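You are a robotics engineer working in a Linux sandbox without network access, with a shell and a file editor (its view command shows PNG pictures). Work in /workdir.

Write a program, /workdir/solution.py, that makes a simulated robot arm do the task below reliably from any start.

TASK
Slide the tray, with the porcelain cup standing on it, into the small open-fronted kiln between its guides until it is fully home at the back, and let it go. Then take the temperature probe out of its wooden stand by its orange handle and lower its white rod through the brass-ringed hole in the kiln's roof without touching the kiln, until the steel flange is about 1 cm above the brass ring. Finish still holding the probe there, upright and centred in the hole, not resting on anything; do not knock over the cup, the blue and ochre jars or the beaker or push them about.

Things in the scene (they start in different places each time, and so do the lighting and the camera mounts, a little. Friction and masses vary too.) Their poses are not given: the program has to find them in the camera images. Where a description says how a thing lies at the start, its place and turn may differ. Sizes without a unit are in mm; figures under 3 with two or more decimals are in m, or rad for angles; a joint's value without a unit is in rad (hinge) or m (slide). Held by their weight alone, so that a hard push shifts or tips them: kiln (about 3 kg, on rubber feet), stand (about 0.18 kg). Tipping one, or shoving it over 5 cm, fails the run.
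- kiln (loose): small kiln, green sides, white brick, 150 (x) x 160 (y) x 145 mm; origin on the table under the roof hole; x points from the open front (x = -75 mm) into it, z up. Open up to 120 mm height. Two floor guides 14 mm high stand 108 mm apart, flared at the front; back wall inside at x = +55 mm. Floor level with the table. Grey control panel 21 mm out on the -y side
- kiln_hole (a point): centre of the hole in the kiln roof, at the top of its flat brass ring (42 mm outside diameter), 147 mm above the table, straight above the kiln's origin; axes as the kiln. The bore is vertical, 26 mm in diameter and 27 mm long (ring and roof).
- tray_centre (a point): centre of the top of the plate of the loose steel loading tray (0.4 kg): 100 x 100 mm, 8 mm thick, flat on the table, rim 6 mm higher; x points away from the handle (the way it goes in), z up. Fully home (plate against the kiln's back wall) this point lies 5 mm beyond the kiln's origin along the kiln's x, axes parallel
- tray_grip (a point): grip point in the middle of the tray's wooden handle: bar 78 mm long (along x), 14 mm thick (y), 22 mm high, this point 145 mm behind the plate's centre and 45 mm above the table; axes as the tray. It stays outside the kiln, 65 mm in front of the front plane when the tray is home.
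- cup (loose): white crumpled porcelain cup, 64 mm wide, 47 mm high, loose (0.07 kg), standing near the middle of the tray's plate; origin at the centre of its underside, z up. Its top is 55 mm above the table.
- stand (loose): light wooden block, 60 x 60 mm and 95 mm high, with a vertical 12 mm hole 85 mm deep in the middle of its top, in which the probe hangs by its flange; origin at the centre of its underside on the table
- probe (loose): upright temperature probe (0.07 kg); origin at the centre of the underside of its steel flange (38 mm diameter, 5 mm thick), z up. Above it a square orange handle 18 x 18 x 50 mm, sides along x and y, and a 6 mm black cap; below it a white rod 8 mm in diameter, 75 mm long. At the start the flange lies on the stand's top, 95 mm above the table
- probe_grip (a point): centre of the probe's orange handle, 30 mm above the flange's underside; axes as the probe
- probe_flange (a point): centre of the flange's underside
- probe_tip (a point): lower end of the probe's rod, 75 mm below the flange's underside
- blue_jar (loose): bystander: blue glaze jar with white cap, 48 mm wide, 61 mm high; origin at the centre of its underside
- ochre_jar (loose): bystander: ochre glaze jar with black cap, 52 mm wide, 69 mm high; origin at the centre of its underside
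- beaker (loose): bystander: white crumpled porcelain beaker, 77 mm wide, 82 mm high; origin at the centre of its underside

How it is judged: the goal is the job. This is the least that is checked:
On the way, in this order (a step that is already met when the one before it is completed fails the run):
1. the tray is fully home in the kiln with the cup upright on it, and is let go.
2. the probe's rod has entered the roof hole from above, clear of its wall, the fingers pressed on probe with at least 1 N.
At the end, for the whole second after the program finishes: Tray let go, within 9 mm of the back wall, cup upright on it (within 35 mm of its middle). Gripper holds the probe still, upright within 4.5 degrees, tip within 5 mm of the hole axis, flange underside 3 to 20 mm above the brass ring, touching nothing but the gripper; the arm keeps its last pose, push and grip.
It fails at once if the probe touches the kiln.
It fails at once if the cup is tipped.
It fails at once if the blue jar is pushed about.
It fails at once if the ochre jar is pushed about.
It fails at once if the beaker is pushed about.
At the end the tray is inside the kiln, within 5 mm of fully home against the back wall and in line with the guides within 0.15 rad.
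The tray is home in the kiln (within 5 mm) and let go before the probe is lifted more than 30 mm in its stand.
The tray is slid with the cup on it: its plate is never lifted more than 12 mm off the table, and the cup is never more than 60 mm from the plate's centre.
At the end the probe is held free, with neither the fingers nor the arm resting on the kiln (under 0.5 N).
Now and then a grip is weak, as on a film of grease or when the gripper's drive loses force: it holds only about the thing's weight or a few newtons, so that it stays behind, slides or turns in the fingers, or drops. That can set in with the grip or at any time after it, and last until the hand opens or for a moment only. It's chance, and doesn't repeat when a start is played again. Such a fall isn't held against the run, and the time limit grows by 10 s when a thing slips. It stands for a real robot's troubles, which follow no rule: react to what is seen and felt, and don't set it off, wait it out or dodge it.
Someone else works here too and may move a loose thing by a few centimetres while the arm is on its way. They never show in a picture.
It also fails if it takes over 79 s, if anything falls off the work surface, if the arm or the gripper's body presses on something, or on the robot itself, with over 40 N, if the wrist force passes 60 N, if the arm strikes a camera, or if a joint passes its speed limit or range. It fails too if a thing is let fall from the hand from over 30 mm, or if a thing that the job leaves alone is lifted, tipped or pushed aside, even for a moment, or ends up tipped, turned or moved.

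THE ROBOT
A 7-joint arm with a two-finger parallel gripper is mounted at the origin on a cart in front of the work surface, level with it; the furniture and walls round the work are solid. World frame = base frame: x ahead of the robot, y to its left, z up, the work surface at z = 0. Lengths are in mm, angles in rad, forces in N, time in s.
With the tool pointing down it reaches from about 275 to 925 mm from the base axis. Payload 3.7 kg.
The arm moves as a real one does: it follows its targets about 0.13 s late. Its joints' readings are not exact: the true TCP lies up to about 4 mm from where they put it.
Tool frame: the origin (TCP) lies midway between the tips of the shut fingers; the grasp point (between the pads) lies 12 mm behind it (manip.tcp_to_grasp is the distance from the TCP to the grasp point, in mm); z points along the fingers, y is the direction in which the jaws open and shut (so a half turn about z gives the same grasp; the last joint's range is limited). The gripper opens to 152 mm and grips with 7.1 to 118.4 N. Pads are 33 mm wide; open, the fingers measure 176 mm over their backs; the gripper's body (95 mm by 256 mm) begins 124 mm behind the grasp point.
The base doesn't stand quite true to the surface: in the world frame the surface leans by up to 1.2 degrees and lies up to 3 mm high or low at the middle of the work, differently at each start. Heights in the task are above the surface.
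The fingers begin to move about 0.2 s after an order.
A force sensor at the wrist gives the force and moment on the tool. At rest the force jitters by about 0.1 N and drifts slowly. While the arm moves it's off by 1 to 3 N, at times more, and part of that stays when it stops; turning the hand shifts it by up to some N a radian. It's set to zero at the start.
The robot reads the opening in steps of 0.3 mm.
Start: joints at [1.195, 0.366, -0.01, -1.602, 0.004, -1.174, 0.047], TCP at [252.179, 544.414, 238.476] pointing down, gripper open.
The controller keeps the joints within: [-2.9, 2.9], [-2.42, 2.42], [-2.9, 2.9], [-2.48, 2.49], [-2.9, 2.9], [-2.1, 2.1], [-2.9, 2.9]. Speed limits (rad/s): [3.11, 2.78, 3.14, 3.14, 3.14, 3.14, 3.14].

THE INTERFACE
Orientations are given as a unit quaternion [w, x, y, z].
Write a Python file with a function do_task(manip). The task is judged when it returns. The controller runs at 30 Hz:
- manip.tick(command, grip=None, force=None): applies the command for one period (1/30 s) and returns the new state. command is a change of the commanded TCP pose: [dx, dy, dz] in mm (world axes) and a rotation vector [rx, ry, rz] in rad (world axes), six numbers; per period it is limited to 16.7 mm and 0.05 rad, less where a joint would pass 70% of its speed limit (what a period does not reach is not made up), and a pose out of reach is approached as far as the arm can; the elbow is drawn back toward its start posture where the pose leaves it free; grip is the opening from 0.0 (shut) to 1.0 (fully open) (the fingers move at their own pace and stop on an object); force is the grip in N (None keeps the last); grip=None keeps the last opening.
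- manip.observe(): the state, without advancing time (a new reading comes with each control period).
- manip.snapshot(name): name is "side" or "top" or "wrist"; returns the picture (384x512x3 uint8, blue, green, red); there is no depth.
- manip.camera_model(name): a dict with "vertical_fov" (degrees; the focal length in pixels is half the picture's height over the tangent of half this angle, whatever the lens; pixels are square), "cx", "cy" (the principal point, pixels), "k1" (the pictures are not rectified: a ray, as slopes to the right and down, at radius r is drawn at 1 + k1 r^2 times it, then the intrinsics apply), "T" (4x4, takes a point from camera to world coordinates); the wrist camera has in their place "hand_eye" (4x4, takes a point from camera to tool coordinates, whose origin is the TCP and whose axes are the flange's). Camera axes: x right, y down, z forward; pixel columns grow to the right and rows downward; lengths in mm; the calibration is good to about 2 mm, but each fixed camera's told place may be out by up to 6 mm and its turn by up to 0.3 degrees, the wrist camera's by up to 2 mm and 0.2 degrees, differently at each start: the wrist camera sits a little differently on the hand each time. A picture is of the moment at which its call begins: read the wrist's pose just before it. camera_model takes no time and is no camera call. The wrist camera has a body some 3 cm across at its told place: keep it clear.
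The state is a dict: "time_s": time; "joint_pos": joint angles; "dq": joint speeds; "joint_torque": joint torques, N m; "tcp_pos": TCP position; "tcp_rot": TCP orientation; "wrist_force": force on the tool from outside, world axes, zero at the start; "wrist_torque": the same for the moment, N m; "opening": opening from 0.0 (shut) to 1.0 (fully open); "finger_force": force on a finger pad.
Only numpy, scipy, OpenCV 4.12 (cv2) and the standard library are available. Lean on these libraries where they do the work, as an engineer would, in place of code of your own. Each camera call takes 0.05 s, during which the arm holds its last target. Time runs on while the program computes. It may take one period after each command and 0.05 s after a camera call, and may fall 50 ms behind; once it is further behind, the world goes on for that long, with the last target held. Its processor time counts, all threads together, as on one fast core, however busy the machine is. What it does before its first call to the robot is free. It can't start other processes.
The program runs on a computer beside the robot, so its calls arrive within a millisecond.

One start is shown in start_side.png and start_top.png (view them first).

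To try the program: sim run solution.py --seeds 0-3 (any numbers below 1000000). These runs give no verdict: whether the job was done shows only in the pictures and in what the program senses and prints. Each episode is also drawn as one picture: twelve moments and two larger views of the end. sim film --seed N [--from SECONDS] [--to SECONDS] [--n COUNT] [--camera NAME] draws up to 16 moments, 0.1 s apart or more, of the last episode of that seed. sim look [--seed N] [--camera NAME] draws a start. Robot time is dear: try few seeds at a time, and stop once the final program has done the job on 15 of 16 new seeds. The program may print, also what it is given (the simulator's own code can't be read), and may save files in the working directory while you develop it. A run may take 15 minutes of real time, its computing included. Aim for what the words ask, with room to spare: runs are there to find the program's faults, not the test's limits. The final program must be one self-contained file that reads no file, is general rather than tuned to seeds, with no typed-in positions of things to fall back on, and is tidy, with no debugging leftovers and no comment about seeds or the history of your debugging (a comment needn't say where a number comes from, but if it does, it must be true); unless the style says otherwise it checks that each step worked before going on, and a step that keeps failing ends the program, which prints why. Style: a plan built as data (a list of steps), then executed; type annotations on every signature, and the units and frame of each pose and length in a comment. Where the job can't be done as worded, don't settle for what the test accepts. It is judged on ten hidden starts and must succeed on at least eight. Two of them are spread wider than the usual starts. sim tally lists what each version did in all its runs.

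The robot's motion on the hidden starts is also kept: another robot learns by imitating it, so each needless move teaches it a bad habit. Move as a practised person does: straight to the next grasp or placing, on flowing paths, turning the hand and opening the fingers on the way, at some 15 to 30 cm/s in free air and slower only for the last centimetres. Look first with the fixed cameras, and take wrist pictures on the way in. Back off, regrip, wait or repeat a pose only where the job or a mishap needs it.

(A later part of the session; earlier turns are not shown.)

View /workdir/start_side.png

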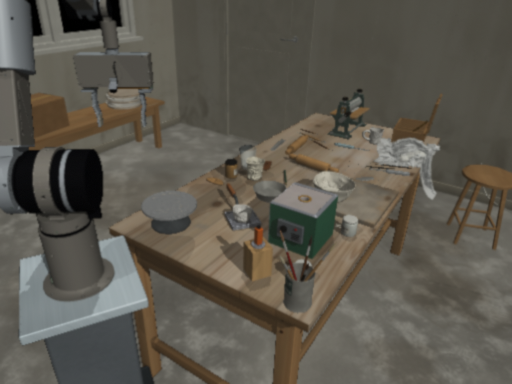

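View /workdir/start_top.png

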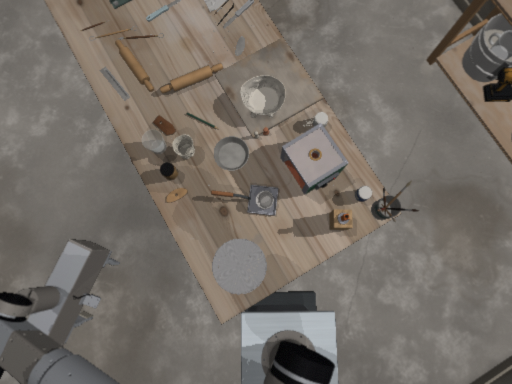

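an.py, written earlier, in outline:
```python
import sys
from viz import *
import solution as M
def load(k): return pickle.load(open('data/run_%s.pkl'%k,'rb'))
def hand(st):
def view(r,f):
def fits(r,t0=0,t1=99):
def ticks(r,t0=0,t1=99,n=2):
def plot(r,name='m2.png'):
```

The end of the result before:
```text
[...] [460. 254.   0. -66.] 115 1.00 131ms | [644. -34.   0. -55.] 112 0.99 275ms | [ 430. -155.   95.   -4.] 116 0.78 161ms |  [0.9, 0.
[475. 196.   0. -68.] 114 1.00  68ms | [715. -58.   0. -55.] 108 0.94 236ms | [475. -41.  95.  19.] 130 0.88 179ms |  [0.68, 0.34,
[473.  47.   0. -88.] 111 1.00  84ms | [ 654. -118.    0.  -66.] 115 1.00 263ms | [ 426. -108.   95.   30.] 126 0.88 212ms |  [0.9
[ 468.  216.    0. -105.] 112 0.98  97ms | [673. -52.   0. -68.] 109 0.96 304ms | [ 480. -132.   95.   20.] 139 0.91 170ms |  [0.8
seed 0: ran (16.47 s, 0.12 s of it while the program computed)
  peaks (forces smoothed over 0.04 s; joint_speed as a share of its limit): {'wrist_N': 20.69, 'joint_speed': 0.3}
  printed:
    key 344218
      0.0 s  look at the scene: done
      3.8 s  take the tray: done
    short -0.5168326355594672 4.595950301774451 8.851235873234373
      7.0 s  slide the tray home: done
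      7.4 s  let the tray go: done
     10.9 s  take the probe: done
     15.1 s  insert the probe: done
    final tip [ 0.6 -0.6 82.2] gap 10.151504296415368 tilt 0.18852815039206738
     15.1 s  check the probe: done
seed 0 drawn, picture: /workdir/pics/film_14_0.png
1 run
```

```bash
cd /workdir; python3 -c "
from an import *
r=load(344218);fits(r,0.2);plot(r);ticks(r,5.9,7.4,1)
"
```

View /workdir/pics/film_14_0.png

View /workdir/m2.png

```text
6 1.95 wri HAN+PLA TRAY [497.3  182.83  -0.62 -84.08] 83 0.87 hand [193.3  92.8 183. ] yaw 39.2 pitch 0.1
7 2.33 wri HAN+PLA TRAY [497.64 185.11   4.2  -83.85] 91 0.94 hand [169.8  32.1 156. ] yaw 15.7 pitch -0.0
8 2.68 wri HAN+PLA TRAY [497.72 186.13   4.63 -83.81] 97 0.95 hand [144.3   8.9 113.8] yaw 2.4 pitch 0.2
9 3.50 top PLA TRAY [505.65 187.26   4.63 -84.27] 67 0.99 hand [142.6  -9.7  31. ] yaw 0.4 pitch 0.2
10 3.50 top RIN+PAN+BOD KILN [636.41 -27.4    4.63 -68.7 ] 113 1.00 hand [ 370.  -116.8   31.3] yaw -15.2 pitch 0.2
11 3.75 wri HAN+PLA TRAY [497.15 186.47   4.63 -83.43] 64 0.93 hand [142.9   0.6  32.4] yaw -0.3 pitch 0.2
12 3.83 wri HAN+PLA TRAY [497.48 187.99   6.6  -83.34] 64 0.93 hand [142.7   0.4  31.9] yaw -0.4 pitch 0.0
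13 4.25 wri HAN+PLA TRAY [519.42 170.1    6.62 -81.21] 63 0.91 hand [142.7   0.4  31.9] yaw -0.4 pitch 0.0
14 4.47 top RIN+PAN+BOD KILN [636.4  -27.39   4.63 -68.72] 113 1.00 hand [341.6 -52.9  32.8] yaw -8.7 pitch -0.0
15 4.65 wri HAN+PLA TRAY [556.75 142.01   4.38 -73.22] 63 0.91 hand [143.    0.6  31.8] yaw -0.3 pitch -0.0
16 5.07 wri HAN+PLA TRAY [587.38 101.26   3.05 -68.8 ] 64 0.93 hand [143.2   0.6  31.9] yaw -0.4 pitch 0.0
17 5.48 wri HAN+PLA TRAY [600.29  67.54   3.61 -68.52] 64 0.93 hand [143.    0.5  31.8] yaw -0.4 pitch -0.0
18 5.90 wri HAN+PLA TRAY [611.26  32.32   3.75 -68.55] 62 0.90 hand [142.9   0.3  31.8] yaw -0.4 pitch -0.0
19 6.32 wri RIN+PAN+BOD KILN [637.12 -25.24   4.63 -68.46] 58 0.89 hand [169.2  -1.4  32.7] yaw -0.6 pitch -0.0
20 6.32 wri HAN+PLA TRAY [625.88  -1.21   5.51 -68.63] 37 0.88 hand [142.7   0.5  31.8] yaw -0.4 pitch -0.0
21 7.03 wri RIN+PAN+BOD KILN [637.26 -25.8    4.63 -68.46] 91 0.93 hand [139.1   1.5  27.3] yaw -0.2 pitch -0.1
22 7.03 wri HAN+PLA TRAY [641.17 -30.19   0.22 -67.87] 21 1.00 hand [144.6  -0.6  31.7] yaw -0.8 pitch -0.1
23 8.15 wri RIN+PAN+BOD KILN [636.85 -26.11   4.46 -68.47] 115 0.95 hand [138.7  -6.3 155.7] yaw -1.0 pitch -0.1
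24 8.97 wri CAP+HAN+FLA+BLO PROB [ 427.52 -126.22   95.03 -112.28] 172 0.96 hand [ 84.7  45.2 121.3] yaw 15.1 pitch 0.0
25 8.97 wri CAP+HAN+FLA PROB [ 427.63 -126.31   95.03 -112.51] 108 0.94 hand [ 84.8  45.1 121.3] yaw 15.4 pitch 0.0
26 9.28 wri CAP+HAN+FLA+BLO PROB [ 428.36 -124.71   92.34 -112.33] 167 0.97 hand [ 26.8   9.7 117. ] yaw 4.7 pitch -0.1
27 9.28 wri CAP+HAN+FLA PROB [ 428.33 -124.91   92.34 -112.64] 109 0.99 hand [ 27.    9.7 117. ] yaw 5.0 pitch -0.1
28 9.60 wri CAP+HAN+FLA+BLO PROB [ 428.98 -123.97   92.31 -112.4 ] 173 0.96 hand [-1.8  2.  83.5] yaw -0.1 pitch -0.2
29 9.60 wri CAP+HAN+FLA PROB [ 429.03 -124.11   92.31 -114.4 ] 111 0.97 hand [-1.7  1.9 83.5] yaw 1.9 pitch -0.2
30 10.88 wri CAP+HAN+FLA PROB [ 428.95 -123.24   92.31 -112.33] 54 0.96 hand [-1.2  1.3 18.5] yaw 0.0 pitch 0.3
31 11.20 wri CAP+HAN+FLA PROB [ 424.09 -122.82   97.73 -112.46] 54 0.96 hand [-1.3  1.3 19.1] yaw 0.0 pitch 0.2
32 11.55 wri CAP+HAN+FLA PROB [ 425.62 -125.41  146.99 -112.79] 54 0.96 hand [-1.4  1.3 19.1] yaw 0.0 pitch 0.2
33 11.93 wri CAP+HAN+FLA PROB [ 427.61 -123.67  203.55 -112.55] 51 0.91 hand [-1.4  1.3 19.1] yaw 0.0 pitch 0.2
34 11.93 wri RIN+PAN+BOD KILN [636.82 -23.05   4.49 -68.72] 14 1.00 hand [-175.6 -153.4  217.2] yaw -43.8 pitch 0.3
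35 12.28 wri CAP+HAN+FLA PROB [ 450.7  -113.49  257.24 -112.6 ] 52 0.93 hand [-1.6  1.3 19.1] yaw 0.0 pitch 0.4
36 12.28 wri RIN+PAN+BOD KILN [638.28 -24.25   4.5  -69.59] 23 1.00 hand [-156.8 -136.   272.3] yaw -43.0 pitch 0.2
37 12.67 wri CAP+HAN+FLA PROB [ 526.79  -79.02  270.7  -112.43] 46 0.82 hand [-1.8  1.3 19.5] yaw 0.0 pitch 0.5
38 12.67 wri RIN+PAN+BOD KILN [637.7  -25.5    4.52 -68.31] 32 0.89 hand [-94.6 -78.2 286.1] yaw -44.1 pitch 0.2
39 13.05 wri CAP+HAN+FLA PROB [ 607.31  -41.39  270.35 -112.4 ] 54 0.96 hand [-1.4  1.3 19.2] yaw -0.0 pitch 0.2
40 13.05 wri RIN+PAN+BOD KILN [637.59 -25.82   3.39 -68.67] 71 1.00 hand [-27.9 -18.7 286.3] yaw -43.7 pitch 0.1
41 13.43 wri CAP+HAN+FLA PROB [ 641.02  -24.85  241.07 -112.2 ] 53 0.95 hand [-1.5  1.3 19.2] yaw -0.0 pitch 0.3
42 13.43 wri RIN+PAN+BOD KILN [637.5  -25.82   4.37 -68.58] 95 1.00 hand [ -0.2   4.9 255.9] yaw -43.6 pitch 0.2
43 13.78 wri CAP+HAN+FLA PROB [ 638.42  -23.14  223.54 -112.18] 52 0.93 hand [-1.5  1.3 19.1] yaw 0.0 pitch 0.3
44 13.78 wri RIN+PAN+BOD KILN [637.54 -25.76   4.31 -68.62] 92 1.00 hand [  0.3   1.1 238.3] yaw -43.6 pitch 0.3
45 14.17 wri CAP+HAN+FLA PROB [ 637.03  -22.96  197.86 -112.11] 54 0.96 hand [-1.4  1.3 19.3] yaw 0.0 pitch 0.2
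46 14.17 wri RIN+PAN+BOD KILN [637.63 -25.67   4.02 -68.57] 90 1.00 hand [ -0.3  -0.7 213.1] yaw -43.5 pitch 0.4
47 14.55 wri CAP+HAN+FLA PROB [ 638.1   -26.79  185.7  -112.55] 43 0.78 hand [-1.8  1.3 19.4] yaw 0.0 pitch 0.6
48 14.55 wri RIN+PAN+BOD KILN [637.62 -25.61   4.04 -68.6 ] 87 1.00 hand [ -3.4   2.4 201.1] yaw -43.9 pitch 0.2
49 15.07 wri CAP+HAN+FLA PROB [ 637.53  -26.11  161.2  -112.4 ] 54 0.96 hand [-1.3  1.3 19.1] yaw 0.0 pitch 0.1
50 15.07 wri RIN+PAN+BOD KILN [637.7  -25.55   4.05 -68.55] 77 1.00 hand [ -2.8   1.3 176.2] yaw -43.8 pitch 0.3
5.90 [560.3 165.8  35.6] v 104 miss [1.6 0.6 0.8] trim [-1.4  0.7 -0.5] F [ 0.2 -2.2 -2.7] gap 13.6 ff 60.0
5.98 [562.5 157.8  35.5] v  99 miss [2.  0.9 0.8] trim [-1.3  0.8 -0.4] F [ 2.6 -1.6 -2.7] gap 13.6 ff 60.0
6.02 [563.3 155.5  35.4] v  72 miss [2.7 1.1 0.7] trim [-1.1  0.8 -0.4] F [ 2.1 -0.3 -3.2] gap 13.6 ff 60.0
6.05 [563.9 153.6  35.4] v  60 miss [3.2 0.2 0.6] trim [-0.9  0.9 -0.4] F [ 2.1  0.6 -2.9] gap 13.6 ff 60.0
6.08 [564.5 151.7  35.3] v  62 miss [ 3.5 -0.1  0.6] trim [-0.7  0.8 -0.3] F [ 2.1  1.8 -3.1] gap 13.6 ff 60.0
6.12 [565.5 149.5  35.4] v  71 miss [3.3 0.6 0.6] trim [-0.5  0.9 -0.3] F [ 0.9  1.  -3.4] gap 13.6 ff 60.0
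6.15 [566.8 147.1  35.6] v  83 miss [2.8 1.5 0.5] trim [-0.4  1.  -0.3] F [ 0.7  0.3 -3.4] gap 13.6 ff 60.0
6.18 [568.1 144.3  35.9] v  92 miss [2.7 0.9 0.2] trim [-0.2  1.  -0.3] F [ 0.1 -0.6 -3.9] gap 13.6 ff 60.0
6.22 [569.6 141.4  36.2] v  99 miss [ 2.6  0.6 -0.3] trim [-0.   1.1 -0.3] F [-0.3 -2.3 -4.8] gap 13.6 ff 60.0
6.25 [571.3 138.3  36.6] v 105 miss [ 2.3  0.4 -0.8] trim [ 0.1  1.1 -0.3] F [-0.9 -1.5 -4.7] gap 13.6 ff 60.0
6.28 [573.2 135.3  37. ] v 109 miss [ 1.9  0.4 -1.3] trim [ 0.2  1.1 -0.4] F [-0.9 -1.4 -4.9] gap 13.6 ff 60.0
6.32 [575.2 132.2  37.4] v 110 miss [ 1.1  0.3 -1.8] trim [ 0.3  1.1 -0.5] F [-0.5 -1.8 -4.2] gap 13.6 ff 60.0
6.40 [579.8 124.9  38.3] v 104 miss [ 0.4  0.3 -2.4] trim [ 0.3  1.1 -0.6] F [ 0.8 -2.9 -4.5] gap 13.6 ff 60.0
6.43 [581.  122.7  38.3] v  76 miss [-1.2 -0.2 -3.7] trim [ 0.2  1.1 -0.9] F [ 0.2 -2.1 -4.4] gap 13.6 ff 60.0
6.47 [581.9 120.8  38. ] v  63 miss [-1.2 -1.1 -4. ] trim [ 0.1  1.1 -1.1] F [-0.3 -1.5 -4.1] gap 13.6 ff 60.0
6.50 [582.8 118.9  37.5] v  64 miss [-1.3 -1.4 -3.8] trim [ 0.   1.  -1.4] F [-0.6 -1.2 -4.6] gap 13.6 ff 60.0
6.53 [583.5 116.9  36.7] v  69 miss [-1.6 -0.7 -3.4] trim [-0.1  0.9 -1.7] F [-0.3 -1.9 -4.4] gap 13.6 ff 60.0
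6.57 [584.2 114.9  35.8] v  69 miss [-1.9  0.1 -2.7] trim [-0.3  0.9 -1.9] F [-0.1 -2.3 -5. ] gap 13.6 ff 60.0
6.60 [584.6 113.   34.9] v  63 miss [-1.4 -0.6 -2. ] trim [-0.4  0.8 -2.1] F [ 0.  -1.9 -3.5] gap 13.6 ff 60.0
6.63 [584.9 111.4  34. ] v  56 miss [-0.8 -1.  -1.3] trim [-0.5  0.7 -2.2] F [-0.1 -1.3 -0.7] gap 13.6 ff 60.0
6.67 [585.2 110.3  33.3] v  43 miss [-0.5 -1.  -0.6] trim [-0.5  0.7 -2.3] F [-1.   0.4  9.5] gap 13.6 ff 60.0
6.70 [585.8 109.4  32.8] v  32 miss [-0.4 -0.7 -0.2] trim [-0.6  0.6 -2.3] F [-0.9  1.3 14.5] gap 13.6 ff 60.0
6.73 [586.3 108.8  32.6] v  24 miss [-0.5 -0.6  0. ] trim [-0.6  0.5 -2.3] F [-1.5  1.4 14.3] gap 13.6 ff 60.0
6.77 [586.6 108.3  32.4] v  19 miss [-0.7 -0.6 -0. ] trim [-0.7  0.5 -2.3] F [-1.5  1.5 13.7] gap 13.6 ff 60.0
6.80 [586.8 107.8  32.3] v  17 miss [-0.8 -0.6 -0.1] trim [-0.8  0.4 -2.3] F [-1.6  1.8 13.7] gap 13.6 ff 60.0
6.83 [586.9 107.3  32.2] v  17 miss [-0.7 -0.7 -0.2] trim [-0.8  0.3 -2.4] F [-1.4  1.9 14.3] gap 13.6 ff 60.0
6.87 [587.2 106.7  32.1] v  18 miss [-0.6 -0.8 -0.3] trim [-0.9  0.3 -2.4] F [-1.5  2.3 15. ] gap 13.6 ff 60.0
6.90 [587.4 106.1  32.1] v  20 miss [-0.5 -0.9 -0.3] trim [-0.9  0.2 -2.4] F [-1.7  2.2 15.8] gap 13.6 ff 60.0
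6.93 [587.7 105.5  32.1] v  21 miss [-0.5 -0.9 -0.1] trim [-1.   0.1 -2.4] F [-1.4  2.3 15.5] gap 13.6 ff 60.0
6.97 [588.  104.8  32.1] v  22 miss [-0.5 -0.8  0.1] trim [-1.   0.  -2.4] F [-1.6  2.  15.1] gap 13.6 ff 60.0
7.00 [588.2 104.3  32.1] v  15 miss [-0.5 -0.8  0.5] trim [-1.1 -0.1 -2.4] F [-5.2  8.8 18.4] gap 13.6 ff 60.0
7.03 [588.1 104.2  32.1] v   3 miss [-0.4 -1.   0.9] trim [-1.1 -0.2 -2.3] F [-4.7  9.7 18.7] gap 13.6 ff 60.0
7.12 [588.  104.3  32. ] v   1 miss [-0.1 -1.6  1.5] trim [-1.1 -0.2 -2.3] F [-2.8  4.3 15.1] gap 13.6 ff 60.0
7.15 [588.  104.3  32. ] v   2 miss [ 0.6 -3.3  3.4] trim [-1.1 -0.2 -2.3] F [-2.7  4.1 15. ] gap 13.6 ff 60.0
7.18 [588.  104.3  32. ] v   0 miss [ 0.2 -2.1  3.8] trim [-1.1 -0.2 -2.3] F [-2.8  3.9 14.9] gap 13.6 ff 60.0
7.22 [588.  104.3  32. ] v   0 miss [-0.5 -0.2  3.8] trim [-1.1 -0.2 -2.3] F [-2.7  3.1 14.6] gap 13.6 ff 60.0
7.25 [588.  104.3  32. ] v   1 miss [-0.5 -0.2  3.8] trim [-1.1 -0.2 -2.3] F [-2.7  2.1 14.1] gap 13.6 ff 60.0
7.28 [588.  104.3  32. ] v   0 miss [-0.5 -0.2  3.9] trim [-1.1 -0.2 -2.3] F [-2.5  1.1 13.6] gap 13.6 ff 60.0
7.32 [587.8 104.3  31.8] v   8 miss [-0.5 -0.3  3.9] trim [-1.1 -0.2 -2.3] F [-0.6 -1.5 -1.9] gap 16.1 ff 0.0
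7.35 [588.1 104.5  31.9] v   8 miss [-0.4 -0.3  4.1] trim [-1.1 -0.2 -2.3] F [ 1.9 -0.6  1.2] gap 21.4 ff 0.0
7.38 [588.  104.4  31.8] v   5 miss [-0.6 -0.4  4. ] trim [-1.1 -0.2 -2.3] F [-1.1 -1.6 -0.8] gap 27.7 ff 0.0
```

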